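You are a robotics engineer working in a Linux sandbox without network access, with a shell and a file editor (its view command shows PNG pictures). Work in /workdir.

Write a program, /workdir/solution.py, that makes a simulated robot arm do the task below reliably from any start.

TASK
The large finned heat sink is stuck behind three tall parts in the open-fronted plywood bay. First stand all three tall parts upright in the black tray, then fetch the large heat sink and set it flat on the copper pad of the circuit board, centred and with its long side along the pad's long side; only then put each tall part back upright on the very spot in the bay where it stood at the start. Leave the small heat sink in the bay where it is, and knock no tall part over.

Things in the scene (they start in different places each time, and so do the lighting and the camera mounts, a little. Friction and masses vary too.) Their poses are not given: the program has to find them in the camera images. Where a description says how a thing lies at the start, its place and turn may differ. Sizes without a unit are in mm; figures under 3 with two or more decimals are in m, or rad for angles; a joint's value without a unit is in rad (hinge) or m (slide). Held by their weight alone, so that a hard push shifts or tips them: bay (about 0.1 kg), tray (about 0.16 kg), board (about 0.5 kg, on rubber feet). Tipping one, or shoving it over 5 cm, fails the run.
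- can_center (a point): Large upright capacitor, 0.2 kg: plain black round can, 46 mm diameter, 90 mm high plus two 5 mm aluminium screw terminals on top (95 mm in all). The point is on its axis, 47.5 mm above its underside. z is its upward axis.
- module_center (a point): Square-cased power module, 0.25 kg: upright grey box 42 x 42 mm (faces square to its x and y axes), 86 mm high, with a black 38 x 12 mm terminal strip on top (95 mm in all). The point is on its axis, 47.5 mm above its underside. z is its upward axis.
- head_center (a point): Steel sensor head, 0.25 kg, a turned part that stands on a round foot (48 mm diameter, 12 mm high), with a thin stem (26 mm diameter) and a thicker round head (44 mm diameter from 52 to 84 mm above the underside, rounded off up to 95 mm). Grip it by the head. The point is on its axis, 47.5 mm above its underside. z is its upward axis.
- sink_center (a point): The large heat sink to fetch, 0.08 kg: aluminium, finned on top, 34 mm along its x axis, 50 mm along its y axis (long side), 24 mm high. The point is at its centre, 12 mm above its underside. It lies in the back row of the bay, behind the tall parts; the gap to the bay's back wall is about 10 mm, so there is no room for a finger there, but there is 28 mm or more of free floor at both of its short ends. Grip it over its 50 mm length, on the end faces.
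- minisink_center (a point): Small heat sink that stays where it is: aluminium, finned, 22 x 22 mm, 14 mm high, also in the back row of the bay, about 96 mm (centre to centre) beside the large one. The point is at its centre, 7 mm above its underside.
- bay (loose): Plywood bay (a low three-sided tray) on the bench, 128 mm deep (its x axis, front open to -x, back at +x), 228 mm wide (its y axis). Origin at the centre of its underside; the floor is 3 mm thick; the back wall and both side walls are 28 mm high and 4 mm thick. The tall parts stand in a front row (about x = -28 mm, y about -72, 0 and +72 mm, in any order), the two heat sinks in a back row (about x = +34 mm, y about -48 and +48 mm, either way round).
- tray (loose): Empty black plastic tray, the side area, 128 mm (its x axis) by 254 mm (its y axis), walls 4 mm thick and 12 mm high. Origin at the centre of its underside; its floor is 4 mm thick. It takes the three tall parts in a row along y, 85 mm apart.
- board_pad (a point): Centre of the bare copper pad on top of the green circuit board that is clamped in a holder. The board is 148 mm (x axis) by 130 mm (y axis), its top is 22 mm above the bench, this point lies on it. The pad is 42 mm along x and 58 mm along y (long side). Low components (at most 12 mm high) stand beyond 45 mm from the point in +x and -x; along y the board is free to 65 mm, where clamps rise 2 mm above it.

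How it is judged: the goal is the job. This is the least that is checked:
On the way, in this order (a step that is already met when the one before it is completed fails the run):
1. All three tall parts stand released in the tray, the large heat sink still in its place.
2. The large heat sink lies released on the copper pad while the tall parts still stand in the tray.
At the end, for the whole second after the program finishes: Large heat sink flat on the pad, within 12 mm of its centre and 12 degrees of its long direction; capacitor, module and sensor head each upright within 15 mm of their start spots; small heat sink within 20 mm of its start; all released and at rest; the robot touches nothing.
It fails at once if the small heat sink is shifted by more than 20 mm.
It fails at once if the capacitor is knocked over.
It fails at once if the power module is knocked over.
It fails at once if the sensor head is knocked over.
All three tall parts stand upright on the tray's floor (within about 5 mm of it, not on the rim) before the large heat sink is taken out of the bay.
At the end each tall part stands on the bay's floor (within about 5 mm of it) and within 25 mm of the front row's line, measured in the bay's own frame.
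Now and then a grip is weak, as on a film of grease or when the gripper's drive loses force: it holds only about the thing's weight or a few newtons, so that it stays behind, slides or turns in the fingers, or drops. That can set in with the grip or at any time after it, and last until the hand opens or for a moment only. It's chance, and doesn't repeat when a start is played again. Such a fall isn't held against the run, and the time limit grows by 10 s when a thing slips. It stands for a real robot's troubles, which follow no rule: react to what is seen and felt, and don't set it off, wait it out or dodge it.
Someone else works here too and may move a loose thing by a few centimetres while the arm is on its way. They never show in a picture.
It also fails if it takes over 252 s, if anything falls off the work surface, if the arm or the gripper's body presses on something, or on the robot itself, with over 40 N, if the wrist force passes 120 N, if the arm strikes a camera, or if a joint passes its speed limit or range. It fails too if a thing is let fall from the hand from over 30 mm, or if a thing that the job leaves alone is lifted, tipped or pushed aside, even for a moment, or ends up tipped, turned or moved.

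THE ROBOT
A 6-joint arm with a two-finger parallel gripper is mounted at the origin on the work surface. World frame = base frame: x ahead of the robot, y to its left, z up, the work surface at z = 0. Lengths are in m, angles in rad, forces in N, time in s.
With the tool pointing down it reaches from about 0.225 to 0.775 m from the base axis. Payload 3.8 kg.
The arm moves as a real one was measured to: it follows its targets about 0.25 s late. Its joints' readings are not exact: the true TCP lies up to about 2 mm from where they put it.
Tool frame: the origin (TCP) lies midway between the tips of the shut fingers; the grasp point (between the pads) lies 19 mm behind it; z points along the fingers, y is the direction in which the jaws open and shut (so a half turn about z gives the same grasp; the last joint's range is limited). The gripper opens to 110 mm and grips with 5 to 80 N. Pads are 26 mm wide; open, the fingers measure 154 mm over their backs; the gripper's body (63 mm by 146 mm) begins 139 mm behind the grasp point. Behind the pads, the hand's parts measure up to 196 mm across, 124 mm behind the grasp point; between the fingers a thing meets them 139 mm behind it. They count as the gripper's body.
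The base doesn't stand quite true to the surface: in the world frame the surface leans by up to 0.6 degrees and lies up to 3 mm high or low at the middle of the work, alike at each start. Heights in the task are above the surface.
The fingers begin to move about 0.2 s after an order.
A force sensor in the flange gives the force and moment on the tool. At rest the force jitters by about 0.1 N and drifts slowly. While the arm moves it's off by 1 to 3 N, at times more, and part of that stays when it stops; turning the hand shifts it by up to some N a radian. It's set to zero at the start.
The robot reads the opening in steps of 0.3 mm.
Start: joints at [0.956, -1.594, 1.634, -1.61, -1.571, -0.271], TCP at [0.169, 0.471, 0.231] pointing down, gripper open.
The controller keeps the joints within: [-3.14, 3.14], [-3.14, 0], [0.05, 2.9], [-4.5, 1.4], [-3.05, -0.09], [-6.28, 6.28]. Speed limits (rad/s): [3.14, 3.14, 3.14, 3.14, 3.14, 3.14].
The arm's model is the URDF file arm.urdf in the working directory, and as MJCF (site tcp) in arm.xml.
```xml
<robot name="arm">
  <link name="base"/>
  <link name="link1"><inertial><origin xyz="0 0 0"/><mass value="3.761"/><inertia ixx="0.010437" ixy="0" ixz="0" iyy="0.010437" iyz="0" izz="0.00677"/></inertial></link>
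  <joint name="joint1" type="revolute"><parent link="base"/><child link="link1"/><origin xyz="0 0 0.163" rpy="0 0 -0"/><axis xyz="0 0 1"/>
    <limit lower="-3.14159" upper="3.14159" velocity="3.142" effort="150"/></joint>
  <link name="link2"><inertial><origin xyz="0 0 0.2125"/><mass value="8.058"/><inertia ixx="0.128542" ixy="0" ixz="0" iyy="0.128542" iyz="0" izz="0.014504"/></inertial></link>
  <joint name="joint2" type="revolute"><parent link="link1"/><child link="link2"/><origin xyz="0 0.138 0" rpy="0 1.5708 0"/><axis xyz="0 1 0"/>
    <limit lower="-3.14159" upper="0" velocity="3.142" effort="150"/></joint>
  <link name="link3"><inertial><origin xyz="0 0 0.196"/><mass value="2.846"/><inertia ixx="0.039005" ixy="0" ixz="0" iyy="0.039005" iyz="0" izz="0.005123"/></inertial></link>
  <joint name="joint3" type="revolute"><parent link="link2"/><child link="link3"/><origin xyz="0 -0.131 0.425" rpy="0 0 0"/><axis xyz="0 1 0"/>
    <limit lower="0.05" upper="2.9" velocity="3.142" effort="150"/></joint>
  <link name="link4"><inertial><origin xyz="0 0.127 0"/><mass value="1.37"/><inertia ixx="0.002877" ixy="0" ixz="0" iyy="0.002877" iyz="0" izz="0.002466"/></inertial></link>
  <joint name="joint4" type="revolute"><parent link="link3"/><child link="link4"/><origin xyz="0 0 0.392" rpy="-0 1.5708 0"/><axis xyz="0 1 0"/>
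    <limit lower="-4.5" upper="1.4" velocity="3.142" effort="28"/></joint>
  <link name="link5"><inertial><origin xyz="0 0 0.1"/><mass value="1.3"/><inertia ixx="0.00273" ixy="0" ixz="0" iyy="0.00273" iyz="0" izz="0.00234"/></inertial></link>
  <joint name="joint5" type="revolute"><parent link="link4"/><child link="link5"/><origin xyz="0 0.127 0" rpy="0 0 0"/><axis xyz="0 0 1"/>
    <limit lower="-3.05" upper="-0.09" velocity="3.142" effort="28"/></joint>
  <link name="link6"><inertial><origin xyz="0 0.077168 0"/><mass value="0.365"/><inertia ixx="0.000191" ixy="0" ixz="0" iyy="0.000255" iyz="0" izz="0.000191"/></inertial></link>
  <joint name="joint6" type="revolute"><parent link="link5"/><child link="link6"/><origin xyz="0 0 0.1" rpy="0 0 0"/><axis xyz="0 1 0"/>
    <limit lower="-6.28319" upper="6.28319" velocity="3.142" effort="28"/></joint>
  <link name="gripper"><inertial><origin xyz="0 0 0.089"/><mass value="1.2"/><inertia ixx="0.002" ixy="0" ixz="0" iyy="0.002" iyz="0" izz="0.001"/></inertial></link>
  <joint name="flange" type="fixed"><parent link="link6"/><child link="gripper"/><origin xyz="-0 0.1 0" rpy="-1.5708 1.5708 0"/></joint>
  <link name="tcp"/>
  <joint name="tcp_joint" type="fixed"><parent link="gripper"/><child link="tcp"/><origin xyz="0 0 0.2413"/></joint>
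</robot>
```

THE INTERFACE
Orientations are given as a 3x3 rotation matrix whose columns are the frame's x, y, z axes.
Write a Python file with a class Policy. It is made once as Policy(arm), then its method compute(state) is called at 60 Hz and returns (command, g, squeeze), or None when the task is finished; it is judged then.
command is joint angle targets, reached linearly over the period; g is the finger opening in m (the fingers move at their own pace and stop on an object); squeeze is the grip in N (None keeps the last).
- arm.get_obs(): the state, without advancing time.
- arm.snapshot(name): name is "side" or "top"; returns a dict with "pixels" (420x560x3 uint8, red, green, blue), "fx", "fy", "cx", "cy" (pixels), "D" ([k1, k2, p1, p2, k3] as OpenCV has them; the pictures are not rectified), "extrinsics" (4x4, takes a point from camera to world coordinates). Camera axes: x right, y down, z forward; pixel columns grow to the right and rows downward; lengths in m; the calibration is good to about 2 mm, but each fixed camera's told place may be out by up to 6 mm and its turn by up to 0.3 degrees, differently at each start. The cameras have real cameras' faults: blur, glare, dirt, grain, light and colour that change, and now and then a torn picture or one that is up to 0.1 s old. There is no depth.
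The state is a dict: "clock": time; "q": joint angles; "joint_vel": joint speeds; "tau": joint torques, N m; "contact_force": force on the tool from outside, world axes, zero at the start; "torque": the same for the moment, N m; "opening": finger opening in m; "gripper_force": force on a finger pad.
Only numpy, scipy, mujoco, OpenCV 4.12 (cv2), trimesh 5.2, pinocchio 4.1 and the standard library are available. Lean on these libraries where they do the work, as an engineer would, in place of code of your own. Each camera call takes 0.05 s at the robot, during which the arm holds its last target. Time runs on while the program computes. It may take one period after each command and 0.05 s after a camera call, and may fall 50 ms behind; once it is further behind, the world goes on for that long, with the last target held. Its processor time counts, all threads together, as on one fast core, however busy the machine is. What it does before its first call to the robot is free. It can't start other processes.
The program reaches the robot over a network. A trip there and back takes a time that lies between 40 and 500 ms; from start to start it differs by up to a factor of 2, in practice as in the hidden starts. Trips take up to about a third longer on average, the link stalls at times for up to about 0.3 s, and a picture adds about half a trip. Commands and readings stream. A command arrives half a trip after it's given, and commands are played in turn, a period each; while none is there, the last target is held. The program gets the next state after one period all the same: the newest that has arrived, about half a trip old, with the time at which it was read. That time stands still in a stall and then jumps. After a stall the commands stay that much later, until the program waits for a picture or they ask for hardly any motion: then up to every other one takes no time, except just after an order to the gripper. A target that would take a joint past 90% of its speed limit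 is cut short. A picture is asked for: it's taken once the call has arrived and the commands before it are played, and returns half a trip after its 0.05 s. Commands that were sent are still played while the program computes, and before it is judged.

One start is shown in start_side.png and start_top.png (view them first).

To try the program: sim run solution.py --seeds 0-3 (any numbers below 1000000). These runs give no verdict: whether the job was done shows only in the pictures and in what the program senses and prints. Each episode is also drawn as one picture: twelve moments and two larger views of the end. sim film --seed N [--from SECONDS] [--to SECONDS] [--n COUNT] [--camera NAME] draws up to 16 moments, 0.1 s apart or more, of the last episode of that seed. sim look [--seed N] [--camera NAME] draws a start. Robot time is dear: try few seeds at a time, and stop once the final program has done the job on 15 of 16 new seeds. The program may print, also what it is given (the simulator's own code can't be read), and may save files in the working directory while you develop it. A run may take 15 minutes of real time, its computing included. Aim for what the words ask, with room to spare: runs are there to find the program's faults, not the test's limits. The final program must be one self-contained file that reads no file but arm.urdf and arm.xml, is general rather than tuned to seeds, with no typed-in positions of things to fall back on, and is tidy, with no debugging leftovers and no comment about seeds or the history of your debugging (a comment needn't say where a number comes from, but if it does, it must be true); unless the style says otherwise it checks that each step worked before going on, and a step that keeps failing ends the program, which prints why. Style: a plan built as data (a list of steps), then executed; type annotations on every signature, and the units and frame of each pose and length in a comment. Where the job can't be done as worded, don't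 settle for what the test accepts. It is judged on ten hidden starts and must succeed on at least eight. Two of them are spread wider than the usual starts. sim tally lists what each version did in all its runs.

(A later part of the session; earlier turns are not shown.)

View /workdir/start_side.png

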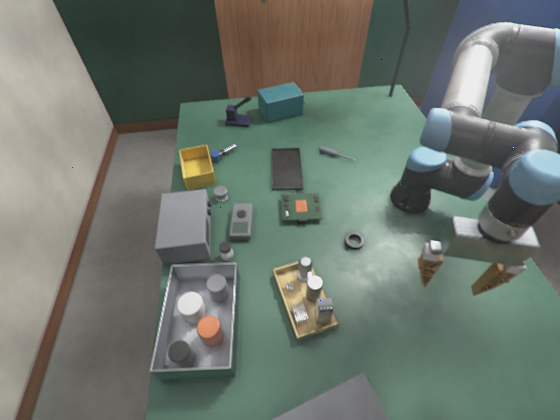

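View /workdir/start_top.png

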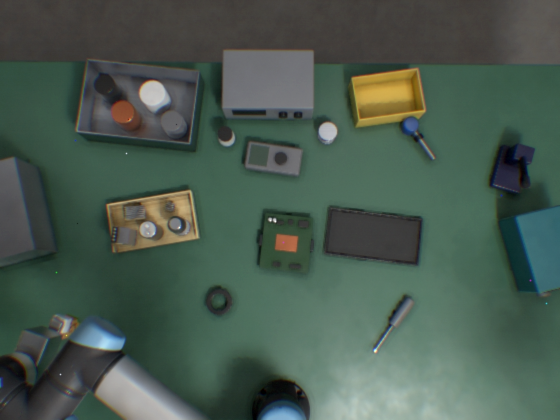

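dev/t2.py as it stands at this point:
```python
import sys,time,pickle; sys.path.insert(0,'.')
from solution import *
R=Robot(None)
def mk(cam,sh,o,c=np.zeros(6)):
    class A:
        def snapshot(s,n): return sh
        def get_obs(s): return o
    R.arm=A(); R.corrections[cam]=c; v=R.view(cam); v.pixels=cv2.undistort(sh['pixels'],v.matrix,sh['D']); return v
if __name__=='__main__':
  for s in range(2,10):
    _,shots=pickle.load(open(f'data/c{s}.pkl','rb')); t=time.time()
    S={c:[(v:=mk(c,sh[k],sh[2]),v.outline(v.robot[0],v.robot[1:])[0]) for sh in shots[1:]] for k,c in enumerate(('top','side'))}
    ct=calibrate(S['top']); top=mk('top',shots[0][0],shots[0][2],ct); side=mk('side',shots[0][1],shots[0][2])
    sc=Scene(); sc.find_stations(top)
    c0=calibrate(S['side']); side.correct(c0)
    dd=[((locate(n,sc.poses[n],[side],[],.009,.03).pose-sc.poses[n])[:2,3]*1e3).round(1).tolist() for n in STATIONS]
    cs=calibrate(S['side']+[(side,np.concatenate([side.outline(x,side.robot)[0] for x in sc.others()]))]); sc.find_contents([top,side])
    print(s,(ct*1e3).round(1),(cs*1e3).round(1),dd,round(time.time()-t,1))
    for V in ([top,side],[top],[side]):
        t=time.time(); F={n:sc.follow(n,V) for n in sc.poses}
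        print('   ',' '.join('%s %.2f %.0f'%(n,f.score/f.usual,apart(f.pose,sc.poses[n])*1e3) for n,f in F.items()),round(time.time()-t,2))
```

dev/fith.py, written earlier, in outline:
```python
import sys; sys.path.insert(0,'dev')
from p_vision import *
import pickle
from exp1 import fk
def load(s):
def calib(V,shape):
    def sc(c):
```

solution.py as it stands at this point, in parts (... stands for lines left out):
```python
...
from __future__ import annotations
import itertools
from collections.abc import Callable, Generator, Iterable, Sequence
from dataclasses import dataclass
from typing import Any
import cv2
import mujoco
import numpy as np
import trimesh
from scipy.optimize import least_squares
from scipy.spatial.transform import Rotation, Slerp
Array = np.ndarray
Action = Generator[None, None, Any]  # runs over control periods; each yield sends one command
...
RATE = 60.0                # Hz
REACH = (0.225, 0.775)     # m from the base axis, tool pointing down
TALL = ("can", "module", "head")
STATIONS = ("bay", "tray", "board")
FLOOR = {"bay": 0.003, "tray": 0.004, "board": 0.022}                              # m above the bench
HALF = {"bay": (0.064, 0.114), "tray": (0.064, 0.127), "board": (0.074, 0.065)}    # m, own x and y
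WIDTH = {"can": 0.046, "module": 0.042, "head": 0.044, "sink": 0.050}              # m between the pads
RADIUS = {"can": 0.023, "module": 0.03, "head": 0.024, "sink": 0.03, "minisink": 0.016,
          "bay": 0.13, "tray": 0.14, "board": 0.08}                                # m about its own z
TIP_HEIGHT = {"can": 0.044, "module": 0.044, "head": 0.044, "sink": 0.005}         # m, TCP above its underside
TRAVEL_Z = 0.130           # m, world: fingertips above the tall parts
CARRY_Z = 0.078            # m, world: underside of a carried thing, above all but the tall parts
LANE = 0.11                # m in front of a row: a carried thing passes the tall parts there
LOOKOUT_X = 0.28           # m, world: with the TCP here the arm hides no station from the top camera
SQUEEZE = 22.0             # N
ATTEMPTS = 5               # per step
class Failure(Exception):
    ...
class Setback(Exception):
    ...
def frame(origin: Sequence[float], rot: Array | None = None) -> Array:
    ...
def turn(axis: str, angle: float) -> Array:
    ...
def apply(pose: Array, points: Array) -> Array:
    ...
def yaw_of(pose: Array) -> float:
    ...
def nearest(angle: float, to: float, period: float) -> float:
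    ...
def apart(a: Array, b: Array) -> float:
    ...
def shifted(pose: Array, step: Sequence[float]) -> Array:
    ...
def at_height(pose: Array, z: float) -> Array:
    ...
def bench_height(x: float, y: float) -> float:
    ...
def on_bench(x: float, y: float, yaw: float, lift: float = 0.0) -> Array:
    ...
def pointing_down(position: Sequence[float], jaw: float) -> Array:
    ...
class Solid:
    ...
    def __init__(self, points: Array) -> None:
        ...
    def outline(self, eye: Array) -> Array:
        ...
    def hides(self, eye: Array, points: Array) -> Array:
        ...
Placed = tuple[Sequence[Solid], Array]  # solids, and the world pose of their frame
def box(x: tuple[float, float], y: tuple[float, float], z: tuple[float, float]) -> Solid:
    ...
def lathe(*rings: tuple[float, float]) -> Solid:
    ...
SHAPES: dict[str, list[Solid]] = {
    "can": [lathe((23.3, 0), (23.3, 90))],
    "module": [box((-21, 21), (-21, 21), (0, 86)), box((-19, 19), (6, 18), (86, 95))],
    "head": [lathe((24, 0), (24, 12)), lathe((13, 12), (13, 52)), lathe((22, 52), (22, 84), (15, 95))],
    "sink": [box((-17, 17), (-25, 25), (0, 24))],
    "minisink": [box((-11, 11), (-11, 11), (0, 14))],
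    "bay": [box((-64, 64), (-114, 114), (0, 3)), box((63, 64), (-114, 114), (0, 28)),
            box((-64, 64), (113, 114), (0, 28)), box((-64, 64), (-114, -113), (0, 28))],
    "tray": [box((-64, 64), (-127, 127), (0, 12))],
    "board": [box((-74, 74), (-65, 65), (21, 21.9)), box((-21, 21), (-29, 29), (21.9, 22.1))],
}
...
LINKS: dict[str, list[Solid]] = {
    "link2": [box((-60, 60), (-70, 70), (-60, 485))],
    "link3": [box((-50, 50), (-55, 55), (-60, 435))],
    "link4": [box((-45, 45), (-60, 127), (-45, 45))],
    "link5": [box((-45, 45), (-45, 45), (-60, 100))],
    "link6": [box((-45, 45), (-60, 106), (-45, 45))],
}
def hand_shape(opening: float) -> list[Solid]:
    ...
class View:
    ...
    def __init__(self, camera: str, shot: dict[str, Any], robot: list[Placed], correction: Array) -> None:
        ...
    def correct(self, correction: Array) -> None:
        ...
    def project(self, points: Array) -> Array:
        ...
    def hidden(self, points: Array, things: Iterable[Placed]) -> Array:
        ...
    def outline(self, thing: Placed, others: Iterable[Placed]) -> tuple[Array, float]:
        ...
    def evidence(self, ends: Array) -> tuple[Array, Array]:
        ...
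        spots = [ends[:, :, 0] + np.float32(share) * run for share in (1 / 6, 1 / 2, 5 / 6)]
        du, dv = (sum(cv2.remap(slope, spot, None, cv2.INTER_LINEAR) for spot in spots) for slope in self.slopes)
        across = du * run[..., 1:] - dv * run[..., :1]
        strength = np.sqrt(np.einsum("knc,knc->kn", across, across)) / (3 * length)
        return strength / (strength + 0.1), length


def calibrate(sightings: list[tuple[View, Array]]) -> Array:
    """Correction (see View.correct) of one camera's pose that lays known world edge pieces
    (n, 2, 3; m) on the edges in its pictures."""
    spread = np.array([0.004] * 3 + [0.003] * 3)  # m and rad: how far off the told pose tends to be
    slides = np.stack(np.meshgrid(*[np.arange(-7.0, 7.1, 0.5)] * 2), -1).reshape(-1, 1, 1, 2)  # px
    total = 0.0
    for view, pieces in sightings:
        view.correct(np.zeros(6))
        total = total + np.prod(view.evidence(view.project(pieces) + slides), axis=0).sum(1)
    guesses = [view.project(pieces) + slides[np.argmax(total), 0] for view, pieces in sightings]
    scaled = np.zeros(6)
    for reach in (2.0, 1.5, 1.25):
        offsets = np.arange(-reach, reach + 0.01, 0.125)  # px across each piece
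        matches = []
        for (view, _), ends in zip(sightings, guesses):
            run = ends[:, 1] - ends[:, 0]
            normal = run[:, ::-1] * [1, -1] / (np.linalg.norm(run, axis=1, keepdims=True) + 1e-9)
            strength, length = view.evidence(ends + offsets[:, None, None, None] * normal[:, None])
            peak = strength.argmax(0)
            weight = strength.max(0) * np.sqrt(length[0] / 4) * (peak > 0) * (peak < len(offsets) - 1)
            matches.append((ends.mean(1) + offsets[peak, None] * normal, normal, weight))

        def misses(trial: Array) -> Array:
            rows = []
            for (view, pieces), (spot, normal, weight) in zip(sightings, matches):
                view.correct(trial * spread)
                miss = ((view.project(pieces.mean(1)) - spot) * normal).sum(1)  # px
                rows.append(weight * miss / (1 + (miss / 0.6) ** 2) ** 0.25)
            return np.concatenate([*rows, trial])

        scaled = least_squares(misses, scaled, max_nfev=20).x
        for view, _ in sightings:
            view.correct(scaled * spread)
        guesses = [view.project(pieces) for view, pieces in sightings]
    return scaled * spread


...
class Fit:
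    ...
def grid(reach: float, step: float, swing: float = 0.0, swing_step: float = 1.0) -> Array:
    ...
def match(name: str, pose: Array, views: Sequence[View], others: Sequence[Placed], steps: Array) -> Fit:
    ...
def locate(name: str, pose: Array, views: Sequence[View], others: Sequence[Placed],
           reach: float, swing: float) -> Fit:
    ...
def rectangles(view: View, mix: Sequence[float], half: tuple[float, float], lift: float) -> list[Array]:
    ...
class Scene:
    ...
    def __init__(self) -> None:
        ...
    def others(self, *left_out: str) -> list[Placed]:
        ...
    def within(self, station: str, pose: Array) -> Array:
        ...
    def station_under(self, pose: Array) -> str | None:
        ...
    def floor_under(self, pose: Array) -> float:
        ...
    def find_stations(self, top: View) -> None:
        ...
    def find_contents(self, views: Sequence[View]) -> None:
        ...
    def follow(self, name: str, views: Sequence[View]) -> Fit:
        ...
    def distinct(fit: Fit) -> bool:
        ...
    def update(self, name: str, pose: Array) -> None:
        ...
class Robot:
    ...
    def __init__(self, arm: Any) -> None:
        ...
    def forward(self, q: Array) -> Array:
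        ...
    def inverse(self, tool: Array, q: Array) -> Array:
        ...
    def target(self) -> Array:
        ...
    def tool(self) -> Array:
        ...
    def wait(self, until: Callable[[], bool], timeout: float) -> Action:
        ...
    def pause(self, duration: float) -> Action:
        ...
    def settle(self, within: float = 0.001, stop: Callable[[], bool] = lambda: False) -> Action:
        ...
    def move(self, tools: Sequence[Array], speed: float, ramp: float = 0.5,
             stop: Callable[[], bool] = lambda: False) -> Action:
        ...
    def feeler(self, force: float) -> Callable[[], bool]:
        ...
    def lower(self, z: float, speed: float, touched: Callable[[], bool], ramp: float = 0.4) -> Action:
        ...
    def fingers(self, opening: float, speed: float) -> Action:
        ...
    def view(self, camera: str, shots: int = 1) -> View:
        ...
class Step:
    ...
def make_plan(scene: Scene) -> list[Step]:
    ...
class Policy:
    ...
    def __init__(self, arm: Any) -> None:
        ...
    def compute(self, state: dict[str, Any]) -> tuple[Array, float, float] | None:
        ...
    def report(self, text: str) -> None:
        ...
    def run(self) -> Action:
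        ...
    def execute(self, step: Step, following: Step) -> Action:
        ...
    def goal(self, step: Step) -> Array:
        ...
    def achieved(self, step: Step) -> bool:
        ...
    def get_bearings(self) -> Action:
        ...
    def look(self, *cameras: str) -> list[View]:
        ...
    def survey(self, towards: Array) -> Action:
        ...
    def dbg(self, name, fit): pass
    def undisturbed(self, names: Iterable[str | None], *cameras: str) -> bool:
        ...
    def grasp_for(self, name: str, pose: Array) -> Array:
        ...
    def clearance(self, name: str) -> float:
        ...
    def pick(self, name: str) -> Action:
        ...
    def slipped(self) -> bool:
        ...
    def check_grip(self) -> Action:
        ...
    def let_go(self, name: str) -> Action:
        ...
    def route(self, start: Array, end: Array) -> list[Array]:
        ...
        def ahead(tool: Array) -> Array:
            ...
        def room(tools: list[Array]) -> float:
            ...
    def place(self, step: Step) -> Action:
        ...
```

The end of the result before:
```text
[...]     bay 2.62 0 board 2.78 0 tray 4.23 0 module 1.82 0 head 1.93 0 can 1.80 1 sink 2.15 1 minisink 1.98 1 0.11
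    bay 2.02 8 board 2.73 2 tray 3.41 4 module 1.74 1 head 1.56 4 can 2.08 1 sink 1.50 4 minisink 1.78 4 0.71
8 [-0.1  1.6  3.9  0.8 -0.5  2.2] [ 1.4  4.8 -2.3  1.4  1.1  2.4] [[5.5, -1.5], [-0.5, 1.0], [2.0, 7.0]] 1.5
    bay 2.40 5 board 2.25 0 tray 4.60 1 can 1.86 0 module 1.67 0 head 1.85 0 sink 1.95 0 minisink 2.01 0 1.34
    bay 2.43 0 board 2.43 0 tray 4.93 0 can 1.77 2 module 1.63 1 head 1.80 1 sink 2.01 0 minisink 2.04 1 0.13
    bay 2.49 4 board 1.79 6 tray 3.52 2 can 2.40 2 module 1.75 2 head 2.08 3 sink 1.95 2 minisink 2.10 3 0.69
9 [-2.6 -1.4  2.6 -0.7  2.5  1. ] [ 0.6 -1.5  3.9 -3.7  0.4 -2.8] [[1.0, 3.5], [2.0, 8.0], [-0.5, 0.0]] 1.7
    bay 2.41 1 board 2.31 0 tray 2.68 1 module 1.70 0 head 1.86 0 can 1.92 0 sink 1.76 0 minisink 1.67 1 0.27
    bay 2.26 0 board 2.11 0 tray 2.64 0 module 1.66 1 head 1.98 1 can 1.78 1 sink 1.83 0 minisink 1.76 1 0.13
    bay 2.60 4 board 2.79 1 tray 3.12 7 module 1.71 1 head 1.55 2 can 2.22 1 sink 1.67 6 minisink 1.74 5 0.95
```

```bash
cd /workdir; cat > dev/t3.py <<'E'
from t2 import *
D=[];H=[]
for s in range(16):
    d=pickle.load(open(f'data/s{s}.pkl','rb')); top=mk('top',d['shots'][0],d['state']); side=mk('side',d['shots'][1],d['state'])
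    sc=Scene(); sc.find_stations(top)
    ds=[]
    for n in STATIONS:
        ds.append(np.r_[sc.poses[n][:2,3],(locate(n,sc.poses[n],[side],[],.024,.03).pose-sc.poses[n])[:2,3]*1e3])
    ds=np.array(ds); D.append(ds); print(s,ds[:,2:].round(1).tolist())
D=np.array(D); print(D.mean(0).round(1),D.std(0).round(1))
F=D.reshape(-1,4)
for lo,hi in((-1,-.15),(-.15,.15),(.15,1)): print(F[(F[:,1]>lo)&(F[:,1]<hi)].mean(0).round(2))
E
OMP_NUM_THREADS=1 python dev/t3.py
```

```text
0 [[-4.0, 10.0], [-4.5, 7.0], [-7.5, -0.5]]
1 [[5.0, -11.5], [4.0, -8.0], [7.0, -7.0]]
2 [[6.0, 3.5], [5.5, 15.5], [4.5, 13.0]]
3 [[4.5, 3.0], [2.0, 8.0], [0.5, 6.0]]
4 [[5.5, -1.0], [6.0, 5.0], [10.0, 5.0]]
5 [[3.0, 1.0], [2.0, 7.0], [7.0, 2.5]]
6 [[8.5, 8.5], [3.5, 10.5], [1.0, 10.0]]
7 [[8.5, 10.0], [4.5, 5.5], [3.0, 3.5]]
8 [[2.5, -5.0], [-3.5, -5.5], [0.0, -2.0]]
9 [[-3.0, 10.5], [-1.0, 16.0], [-4.5, 5.0]]
10 [[1.0, 10.5], [2.5, 11.5], [-1.0, 5.5]]
11 [[13.5, -4.5], [13.0, 0.0], [14.5, 0.0]]
12 [[5.5, -5.0], [6.5, -11.5], [1.0, -3.5]]
13 [[-8.0, 2.0], [-7.5, -2.5], [-10.0, -4.0]]
14 [[12.0, 4.0], [10.0, -2.5], [5.5, -6.5]]
15 [[3.0, -1.0], [0.5, 1.0], [-1.5, 5.5]]
[[ 0.5  0.1  4.   2.2]
 [ 0.5 -0.1  2.7  3.6]
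 [ 0.5  0.1  1.8  2. ]] [[0.  0.2 5.4 6.4]
 [0.  0.2 5.1 7.9]
 [0.1 0.3 6.1 5.5]]
[ 0.5  -0.31  3.34  3.84]
[ 0.5  -0.02  3.44  3.72]
[0.51 0.32 1.75 0.22]
```

```bash
cd /workdir; cat > dev/t4.py <<'E'
from t2 import *
import solution
for s in range(16):
    d=pickle.load(open(f'data/s{s}.pkl','rb')); top=mk('top',d['shots'][0],d['state']); side=mk('side',d['shots'][1],d['state'])
    sc=Scene(); sc.find_stations(top)
    cs=calibrate([(side,np.concatenate([side.outline(x,side.robot)[0] for x in sc.others()]))]); sc.find_contents([top,side])
    print(s,(cs*1e3).round(1),sorted(TALL,key=lambda n:-sc.poses[n][1,3]))
    top=mk('top',d['shots'][2],d['state']); side=mk('side',d['shots'][3],d['state'],cs)
    for V in ([top,side],[top],[side]):
        t=time.time(); F={n:sc.follow(n,V) for n in STATIONS+TALL+('sink',)}
        print('   ',' '.join('%s %.2f %.0f'%(n,f.score/f.usual,apart(f.pose,sc.poses[n])*1e3) for n,f in F.items()),round(time.time()-t,2))
E
OMP_NUM_THREADS=1 python dev/t4.py
```

```text
0 [ 2.1 -3.7  0.9 -2.1 -1.2  1. ] ['module', 'head', 'can']
    bay 2.92 0 tray 4.23 1 board 2.69 0 can 1.99 0 module 1.79 0 head 2.14 0 sink 2.20 0 0.19
    bay 3.15 0 tray 4.87 0 board 2.83 0 can 2.08 1 module 1.77 0 head 2.36 1 sink 2.49 0 0.11
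    bay 2.38 3 tray 2.78 2 board 2.62 8 can 1.96 4 module 2.10 7 head 1.70 5 sink 1.67 7 0.43
1 [-4.7 -0.  -3.2  1.3  1.8  1. ] ['head', 'module', 'can']
    bay 2.74 0 tray 5.34 1 board 2.49 1 can 1.84 0 module 1.82 0 head 1.67 0 sink 1.81 0 0.22
    bay 2.89 0 tray 6.11 0 board 2.86 0 can 1.76 2 module 1.73 1 head 1.62 4 sink 1.77 1 0.11
    bay 2.81 7 tray 3.76 2 board 1.95 4 can 2.37 3 module 2.26 7 head 2.04 3 sink 1.98 4 0.76
2 [-5.4 -2.5  1.7 -3.1  2.8  1.8] ['module', 'can', 'head']
    bay 2.53 0 tray 2.86 1 board 1.90 3 can 1.82 1 module 1.89 1 head 1.71 0 sink 1.86 1 0.19
    bay 2.31 0 tray 2.73 0 board 1.93 2 can 1.77 2 module 1.78 2 head 1.62 2 sink 1.86 2 0.1
    bay 3.02 3 tray 3.49 6 board 1.79 4 can 2.22 3 module 2.36 2 head 2.05 3 sink 2.08 3 0.45
3 [ 0.2 -2.5  1.1 -1.8 -0.  -3.7] ['module', 'head', 'can']
    bay 2.42 1 tray 4.70 1 board 2.63 0 can 1.86 1 module 1.49 1 head 1.63 0 sink 1.73 0 0.19
    bay 2.52 0 tray 5.27 1 board 2.59 0 can 1.93 1 module 1.47 1 head 1.66 0 sink 1.82 0 0.1
    bay 2.19 5 tray 3.96 2 board 2.54 1 can 2.03 7 module 1.83 8 head 1.65 9 sink 1.66 6 0.84
4 [-3.6  1.3  2.4 -1.7  1.4 -1.3] ['module', 'head', 'can']
    bay 2.69 1 tray 4.13 0 board 2.04 0 can 1.74 1 module 1.93 0 head 1.77 0 sink 1.78 0 0.2
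    bay 2.96 0 tray 5.84 0 board 2.42 1 can 1.70 4 module 2.25 1 head 1.80 1 sink 1.84 1 0.11
    bay 2.31 2 tray 2.17 1 board 1.59 3 can 1.93 2 module 1.62 6 head 1.77 2 sink 1.89 3 0.18
5 [-0.6 -2.7 -0.7 -1.   0.1 -3.5] ['module', 'can', 'head']
    bay 2.93 0 tray 5.06 2 board 2.51 1 can 1.98 0 module 1.89 0 head 1.89 0 sink 2.06 0 0.19
    bay 3.09 0 tray 4.89 0 board 2.79 1 can 2.05 1 module 1.86 4 head 1.92 0 sink 2.30 1 0.1
    bay 2.55 2 tray 5.58 4 board 1.85 3 can 2.00 3 module 2.24 1 head 1.73 3 sink 1.67 1 0.23
6 [-2.9 -5.5 -0.3 -2.7  1.2 -3.8] ['can', 'head', 'module']
    bay 2.53 1 tray 3.75 1 board 1.89 1 can 1.87 0 module 1.84 1 head 1.91 0 sink 1.96 0 0.19
    bay 2.55 0 tray 3.28 1 board 2.02 1 can 1.89 2 module 1.98 2 head 2.05 1 sink 2.20 1 0.1
    bay 2.56 2 tray 5.72 3 board 1.68 7 can 2.12 4 module 1.85 5 head 1.75 5 sink 1.67 44 0.41
7 [-1.9 -2.1  1.1 -1.3  1.  -1. ] ['can', 'head', 'module']
    bay 2.43 0 tray 4.11 0 board 2.77 0 can 1.85 0 module 1.77 0 head 1.86 0 sink 1.94 0 0.18
    bay 2.63 0 tray 4.20 0 board 2.78 0 can 1.80 0 module 1.82 1 head 1.93 0 sink 2.15 0 0.09
    bay 1.97 3 tray 3.43 1 board 2.74 1 can 2.09 0 module 1.77 2 head 1.60 38 sink 1.55 2 0.54
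8 [-0.5  3.3  1.   0.4 -0.2  0.9] ['head', 'module', 'can']
    bay 2.47 5 tray 4.51 1 board 2.28 0 can 1.84 1 module 1.67 1 head 1.86 0 sink 1.97 0 1.23
    bay 2.51 0 tray 5.24 1 board 2.47 0 can 1.81 3 module 1.67 2 head 1.85 2 sink 2.07 1 0.1
    bay 2.46 3 tray 3.54 4 board 1.75 1 can 2.38 3 module 1.78 3 head 2.07 3 sink 1.95 3 0.28
9 [ 3.  -2.8  3.7 -4.3 -1.6 -1.1] ['can', 'head', 'module']
    bay 2.50 0 tray 2.72 0 board 2.29 1 can 1.92 0 module 1.65 1 head 1.89 1 sink 1.81 1 0.27
    bay 2.34 0 tray 2.65 1 board 2.12 1 can 1.80 1 module 1.68 18 head 2.01 1 sink 1.83 1 0.21
    bay 2.62 0 tray 3.14 3 board 2.79 5 can 2.25 4 module 1.85 3 head 1.58 2 sink 1.67 2 0.42
10 [ 0.2 -4.2  1.4 -2.8 -0.1 -1.7] ['can', 'module', 'head']
    bay 2.93 0 tray 4.63 0 board 2.61 0 can 1.95 0 module 2.02 0 head 1.99 0 sink 2.04 1 0.18
    bay 3.08 0 tray 5.13 0 board 2.57 0 can 1.94 3 module 2.13 0 head 2.04 0 sink 2.23 0 0.1
    bay 2.54 2 tray 3.38 0 board 2.70 2 can 2.31 1 module 2.04 1 head 1.82 2 sink 1.58 46 0.18
11 [-9.1  2.3  1.8 -0.   4.8 -1.1] ['head', 'can', 'module']
    bay 3.04 1 tray 4.30 0 board 2.20 1 can 2.07 0 module 1.99 0 head 2.13 0 sink 2.01 1 0.21
    bay 3.25 1 tray 4.98 0 board 2.45 0 can 1.94 1 module 1.86 0 head 2.10 1 sink 2.06 1 0.11
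    bay 2.74 3 tray 3.29 2 board 1.78 1 can 2.33 1 module 2.23 1 head 2.18 1 sink 2.03 2 0.1
12 [-0.7 -0.1 -3.4  1.4 -0.  -4.2] ['head', 'module', 'can']
    bay 2.39 0 tray 4.55 1 board 2.72 0 can 2.04 0 module 1.83 0 head 1.79 0 sink 1.75 1 0.21
    bay 2.60 0 tray 5.03 0 board 2.80 0 can 2.03 0 module 1.93 2 head 1.81 0 sink 1.97 1 0.1
    bay 2.00 1 tray 2.78 6 board 2.60 1 can 2.21 4 module 1.80 35 head 1.82 1 sink 1.66 55 0.37
13 [ 4.9  0.8  0.6 -0.3 -2.5 -0.4] ['head', 'module', 'can']
    bay 2.55 1 tray 3.06 1 board 2.31 1 can 1.87 1 module 1.82 0 head 1.81 0 sink 1.96 1 0.21
    bay 2.53 0 tray 3.05 1 board 2.19 0 can 1.82 1 module 1.80 1 head 1.91 1 sink 2.06 0 0.11
    bay 2.44 3 tray 3.18 0 board 2.67 5 can 2.01 3 module 1.95 48 head 1.71 4 sink 1.78 1 0.29
14 [-4.3  1.3  0.3 -0.1  2.3 -4. ] ['can', 'module', 'head']
    bay 2.36 0 tray 4.40 1 board 2.42 1 can 1.73 1 module 1.54 0 head 1.64 0 sink 1.93 0 0.22
    bay 2.59 0 tray 4.73 1 board 2.52 0 can 1.73 3 module 1.60 2 head 1.63 0 sink 2.03 1 0.11
    bay 2.01 5 tray 3.98 3 board 2.49 6 can 1.94 4 module 1.46 4 head 1.95 4 sink 1.70 4 0.97
15 [-2.4  3.   2.2 -1.1  1.5  2.7] ['module', 'can', 'head']
    bay 2.75 1 tray 5.15 1 board 2.31 1 can 1.87 0 module 1.90 0 head 1.82 1 sink 1.86 1 0.22
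    bay 2.82 0 tray 6.54 0 board 2.58 1 can 1.97 2 module 1.88 2 head 1.89 1 sink 2.00 1 0.11
    bay 2.82 1 tray 3.08 2 board 1.78 4 can 2.02 4 module 2.23 4 head 1.76 3 sink 1.69 5 0.29
```

```bash
cd /workdir; python - <<'E'
t=open('solution.py').read()
t=t.replace('def calibrate(sightings: list[tuple[View, Array]]) -> Array:','def calibrate(sightings: list[tuple[View, Array]], prior: float) -> Array:')
t=t.replace('''(n, 2, 3; m) on the edges in its pictures."""''','''(n, 2, 3; m) on the edges in its pictures; prior weighs the told pose against them."""''')
t=t.replace('[*rows, trial]','[*rows, prior * trial]')
open('solution.py','w').write(t)
E
cat > dev/t4.py <<'E'
from t2 import *
from fith import draw
for prior in (.6,.25):
  A=[];E=[]
  for s in range(16):
    d=pickle.load(open(f'data/s{s}.pkl','rb')); top=mk('top',d['shots'][0],d['state']); side=mk('side',d['shots'][1],d['state'])
    sc=Scene(); sc.find_stations(top)
    cs=calibrate([(side,np.concatenate([side.outline(x,side.robot)[0] for x in sc.others()]))],prior); sc.find_contents([top,side])
    for n in sc.poses: sc.poses[n]=locate(n,sc.poses[n],[top],sc.others(n),.003,.003/RADIUS[n]).pose
    pcs=np.concatenate([side.outline((SHAPES[n],p),side.robot+sc.others(n))[0] for n,p in sc.poses.items()])
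    cs=calibrate([(side,pcs)],prior)
    A.append(np.hstack([draw(side,pcs,sc.poses[n][:3,3]+[0,0,.03],84,5)[:,60:360] for n in ('bay','tray')]))
    top=mk('top',d['shots'][2],d['state']); side=mk('side',d['shots'][3],d['state'],cs)
    F={n:sc.follow(n,[side]) for n in STATIONS+TALL+('sink',)}
    print(s,(cs*1e3).round(0),' '.join('%s %.2f %s'%(n,f.score/f.usual,((f.pose-sc.poses[n])[:2,3]*1e3).round().astype(int)) for n,f in F.items()))
cv2.imwrite('dev/a.png',np.vstack([np.hstack(A[i:i+4]) for i in range(0,16,4)]))
E
OMP_NUM_THREADS=1 python dev/t4.py
```

View /workdir/dev/a.png

```text
0 [ 2. -4. -1. -3. -2.  0.] bay 2.41 [0 4] tray 2.80 [ 0 -1] board 2.60 [-3 -7] can 1.98 [-1 -3] module 2.08 [-6 -3] head 1.69 [-2 -4] sink 1.67 [ 0 -7]
1 [-5. 10.  3.  2.  3.  3.] bay 2.68 [-1 -1] tray 3.72 [0 2] board 1.93 [1 2] can 2.48 [-2  3] module 2.28 [ 0 -1] head 2.00 [0 2] sink 1.97 [-2  3]
2 [-1. -2.  1. -4.  1. -2.] bay 2.98 [ 3 -4] tray 3.47 [1 4] board 1.85 [0 3] can 2.27 [-1 -1] module 2.39 [ 1 -1] head 2.07 [-1  1] sink 2.08 [-1  1]
3 [ 1. -4. -0. -1. -0. -4.] bay 2.19 [ 1 -4] tray 3.93 [0 3] board 2.54 [0 1] can 2.03 [-6 -4] module 1.82 [-6 -5] head 1.64 [-6 -7] sink 1.66 [-6 -2]
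4 [-3.  3.  2. -4.  1. -2.] bay 2.31 [ 0 -2] tray 2.15 [-1 -1] board 1.65 [3 2] can 1.92 [-4  2] module 1.61 [-4 -4] head 1.77 [-2 -1] sink 1.89 [-3  2]
5 [ 0. -3. -3. -2. -0. -6.] bay 2.60 [ 0 -2] tray 5.55 [0 4] board 1.87 [2 1] can 1.99 [-3 -2] module 2.24 [-1 -4] head 1.74 [-1 -1] sink 1.67 [-1  1]
6 [-3. -7. -2. -2.  1. -2.] bay 2.55 [3 1] tray 5.66 [-1  2] board 1.67 [-6  1] can 2.12 [-5 -3] module 1.87 [-3 -2] head 1.74 [-4 -1] sink 1.66 [16 42]
7 [-2. -2.  1. -1.  1. -1.] bay 2.01 [4 6] tray 3.38 [0 0] board 2.74 [-1  0] can 2.09 [0 0] module 1.77 [ 0 -3] head 1.60 [-2 39] sink 1.55 [-1  2]
8 [-0.  4. -0. -1. -0.  2.] bay 2.48 [ 4 -2] tray 3.50 [-3 -2] board 1.75 [2 1] can 2.36 [-4 -1] module 1.79 [-2 -4] head 2.08 [-4 -2] sink 1.95 [-2  2]
9 [ 4.  1.  5. -6. -2. -3.] bay 2.60 [0 1] tray 3.15 [1 2] board 2.72 [-1 -3] can 2.24 [-3 -4] module 1.84 [ 1 -3] head 1.62 [-2 -1] sink 1.67 [3 1]
10 [ 1. -5.  1. -3. -0. -2.] bay 2.55 [-1  2] tray 3.38 [0 1] board 2.71 [-1 -2] can 2.29 [-3 -3] module 2.06 [ 0 -2] head 1.82 [-1  2] sink 1.53 [-2  3]
11 [-9.  3.  1. -1.  5. -1.] bay 2.73 [ 0 -3] tray 3.28 [-1 -1] board 1.78 [ 0 -1] can 2.33 [-2  1] module 2.24 [ 0 -1] head 2.19 [-1  1] sink 1.92 [-2  2]
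12 [ 1.  0. -3.  1. -0. -6.] bay 2.01 [ 2 -1] tray 2.73 [3 4] board 2.59 [1 0] can 2.23 [0 3] module 1.80 [-10 -36] head 1.82 [-1  1] sink 1.66 [-32  45]
13 [ 7.  2. -1. -1. -4. -3.] bay 2.47 [0 4] tray 3.18 [0 2] board 2.65 [ 0 -3] can 2.03 [-2 -1] module 1.98 [ -1 -46] head 1.72 [ 0 -3] sink 1.77 [-1  0]
14 [-3.  6.  2. -1.  2. -6.] bay 2.03 [2 7] tray 3.89 [1 0] board 2.47 [-2 -2] can 1.87 [-6 -2] module 1.45 [-7  0] head 2.01 [-5  3] sink 1.69 [ 0 -2]
15 [-2.  4.  2. -2.  2.  5.] bay 2.77 [ 2 -1] tray 3.06 [-1 -1] board 1.76 [-1  2] can 2.01 [-3  2] module 2.17 [-4  2] head 1.75 [-3 -1] sink 1.71 [-4  3]
0 [ 1. -2. -9. -8. -3.  0.] bay 2.43 [0 2] tray 2.81 [ 0 -1] board 2.59 [-3 -6] can 1.98 [ 0 -2] module 2.10 [-5 -1] head 1.70 [-1 -3] sink 1.67 [ 0 -6]
1 [-4. 12.  5.  1.  4.  4.] bay 2.66 [-1  0] tray 3.80 [0 0] board 1.92 [1 2] can 2.48 [-2  2] module 2.29 [ 0 -1] head 2.00 [-1  2] sink 1.96 [-2  3]
2 [ -1.   2.  -9. -12.   3.  -0.] bay 3.12 [ 2 -4] tray 3.44 [1 4] board 1.85 [0 3] can 2.25 [-1  1] module 2.38 [0 0] head 2.09 [-2  2] sink 2.06 [-2  2]
3 [ 2. -5. -2. -2.  1. -5.] bay 2.18 [ 1 -3] tray 3.93 [0 3] board 2.55 [0 1] can 2.04 [-7 -4] module 1.82 [-6 -4] head 1.63 [-6 -6] sink 1.67 [-6 -2]
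4 [-7.  7. -3. -9. -3. -2.] bay 2.32 [ 1 -2] tray 2.15 [-1 -2] board 1.64 [3 2] can 1.93 [-3  3] module 1.62 [-4 -4] head 1.76 [-2  0] sink 1.90 [-3  2]
5 [ 1. -2. -7. -4. -0. -8.] bay 2.63 [-1 -2] tray 5.51 [0 3] board 1.86 [1 1] can 1.99 [-3 -1] module 2.21 [-1 -3] head 1.75 [-1 -1] sink 1.68 [-2  1]
6 [ -3. -10.  -6.  -2.   1.  -5.] bay 2.58 [2 1] tray 5.59 [-1  1] board 1.68 [-7  3] can 2.11 [-5 -3] module 1.88 [-4 -1] head 1.74 [-5  0] sink 1.67 [16 42]
7 [-2. -2. -0. -2.  1. -1.] bay 2.01 [4 6] tray 3.38 [0 0] board 2.74 [-1  0] can 2.09 [0 0] module 1.77 [-1 -3] head 1.60 [-2 39] sink 1.55 [-1  2]
8 [-2.  7. -4. -4. -1.  4.] bay 2.49 [ 4 -2] tray 3.53 [-2 -2] board 1.76 [3 1] can 2.36 [-4  1] module 1.79 [-2 -4] head 2.08 [-4 -1] sink 1.95 [-2  2]
9 [  4.   8.   5. -10.  -5.  -5.] bay 2.60 [0 2] tray 3.13 [1 1] board 2.74 [ 0 -1] can 2.24 [-3 -2] module 1.84 [ 1 -3] head 1.60 [-2 -1] sink 1.66 [4 2]
10 [ 0. -4. -2. -4. -1. -3.] bay 2.56 [-1  2] tray 3.38 [0 0] board 2.70 [-1 -3] can 2.28 [-3 -2] module 2.05 [ 0 -1] head 1.82 [-1  3] sink 1.54 [-1  3]
11 [-10.   4.  -0.  -2.   4.  -0.] bay 2.76 [ 0 -3] tray 3.28 [-1 -1] board 1.78 [ 1 -1] can 2.32 [-2  1] module 2.23 [-1 -1] head 2.18 [-1  1] sink 1.92 [-2  2]
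12 [ 2.  1. -5. -0.  0. -7.] bay 2.01 [ 1 -1] tray 2.75 [1 4] board 2.60 [1 0] can 2.20 [-1  3] module 1.82 [-11 -39] head 1.82 [-1  0] sink 1.47 [-2  1]
13 [ 9.  4. -8. -6. -5. -6.] bay 2.48 [0 4] tray 3.16 [-1  1] board 2.68 [ 0 -3] can 2.03 [-2 -1] module 1.98 [ -1 -44] head 1.71 [ 0 -2] sink 1.78 [-1  0]
14 [ 0.  8.  3. -2.  4. -7.] bay 2.02 [1 6] tray 3.91 [ 1 -1] board 2.47 [-2 -1] can 1.88 [-7 -3] module 1.44 [-7 -2] head 2.00 [-5  1] sink 1.70 [-1 -4]
15 [-1.  7. -0. -5.  5.  7.] bay 2.80 [ 1 -1] tray 3.07 [-1 -1] board 1.74 [-1  1] can 2.01 [-4  2] module 2.18 [-5  3] head 1.75 [-3  0] sink 1.72 [-4  3]
```

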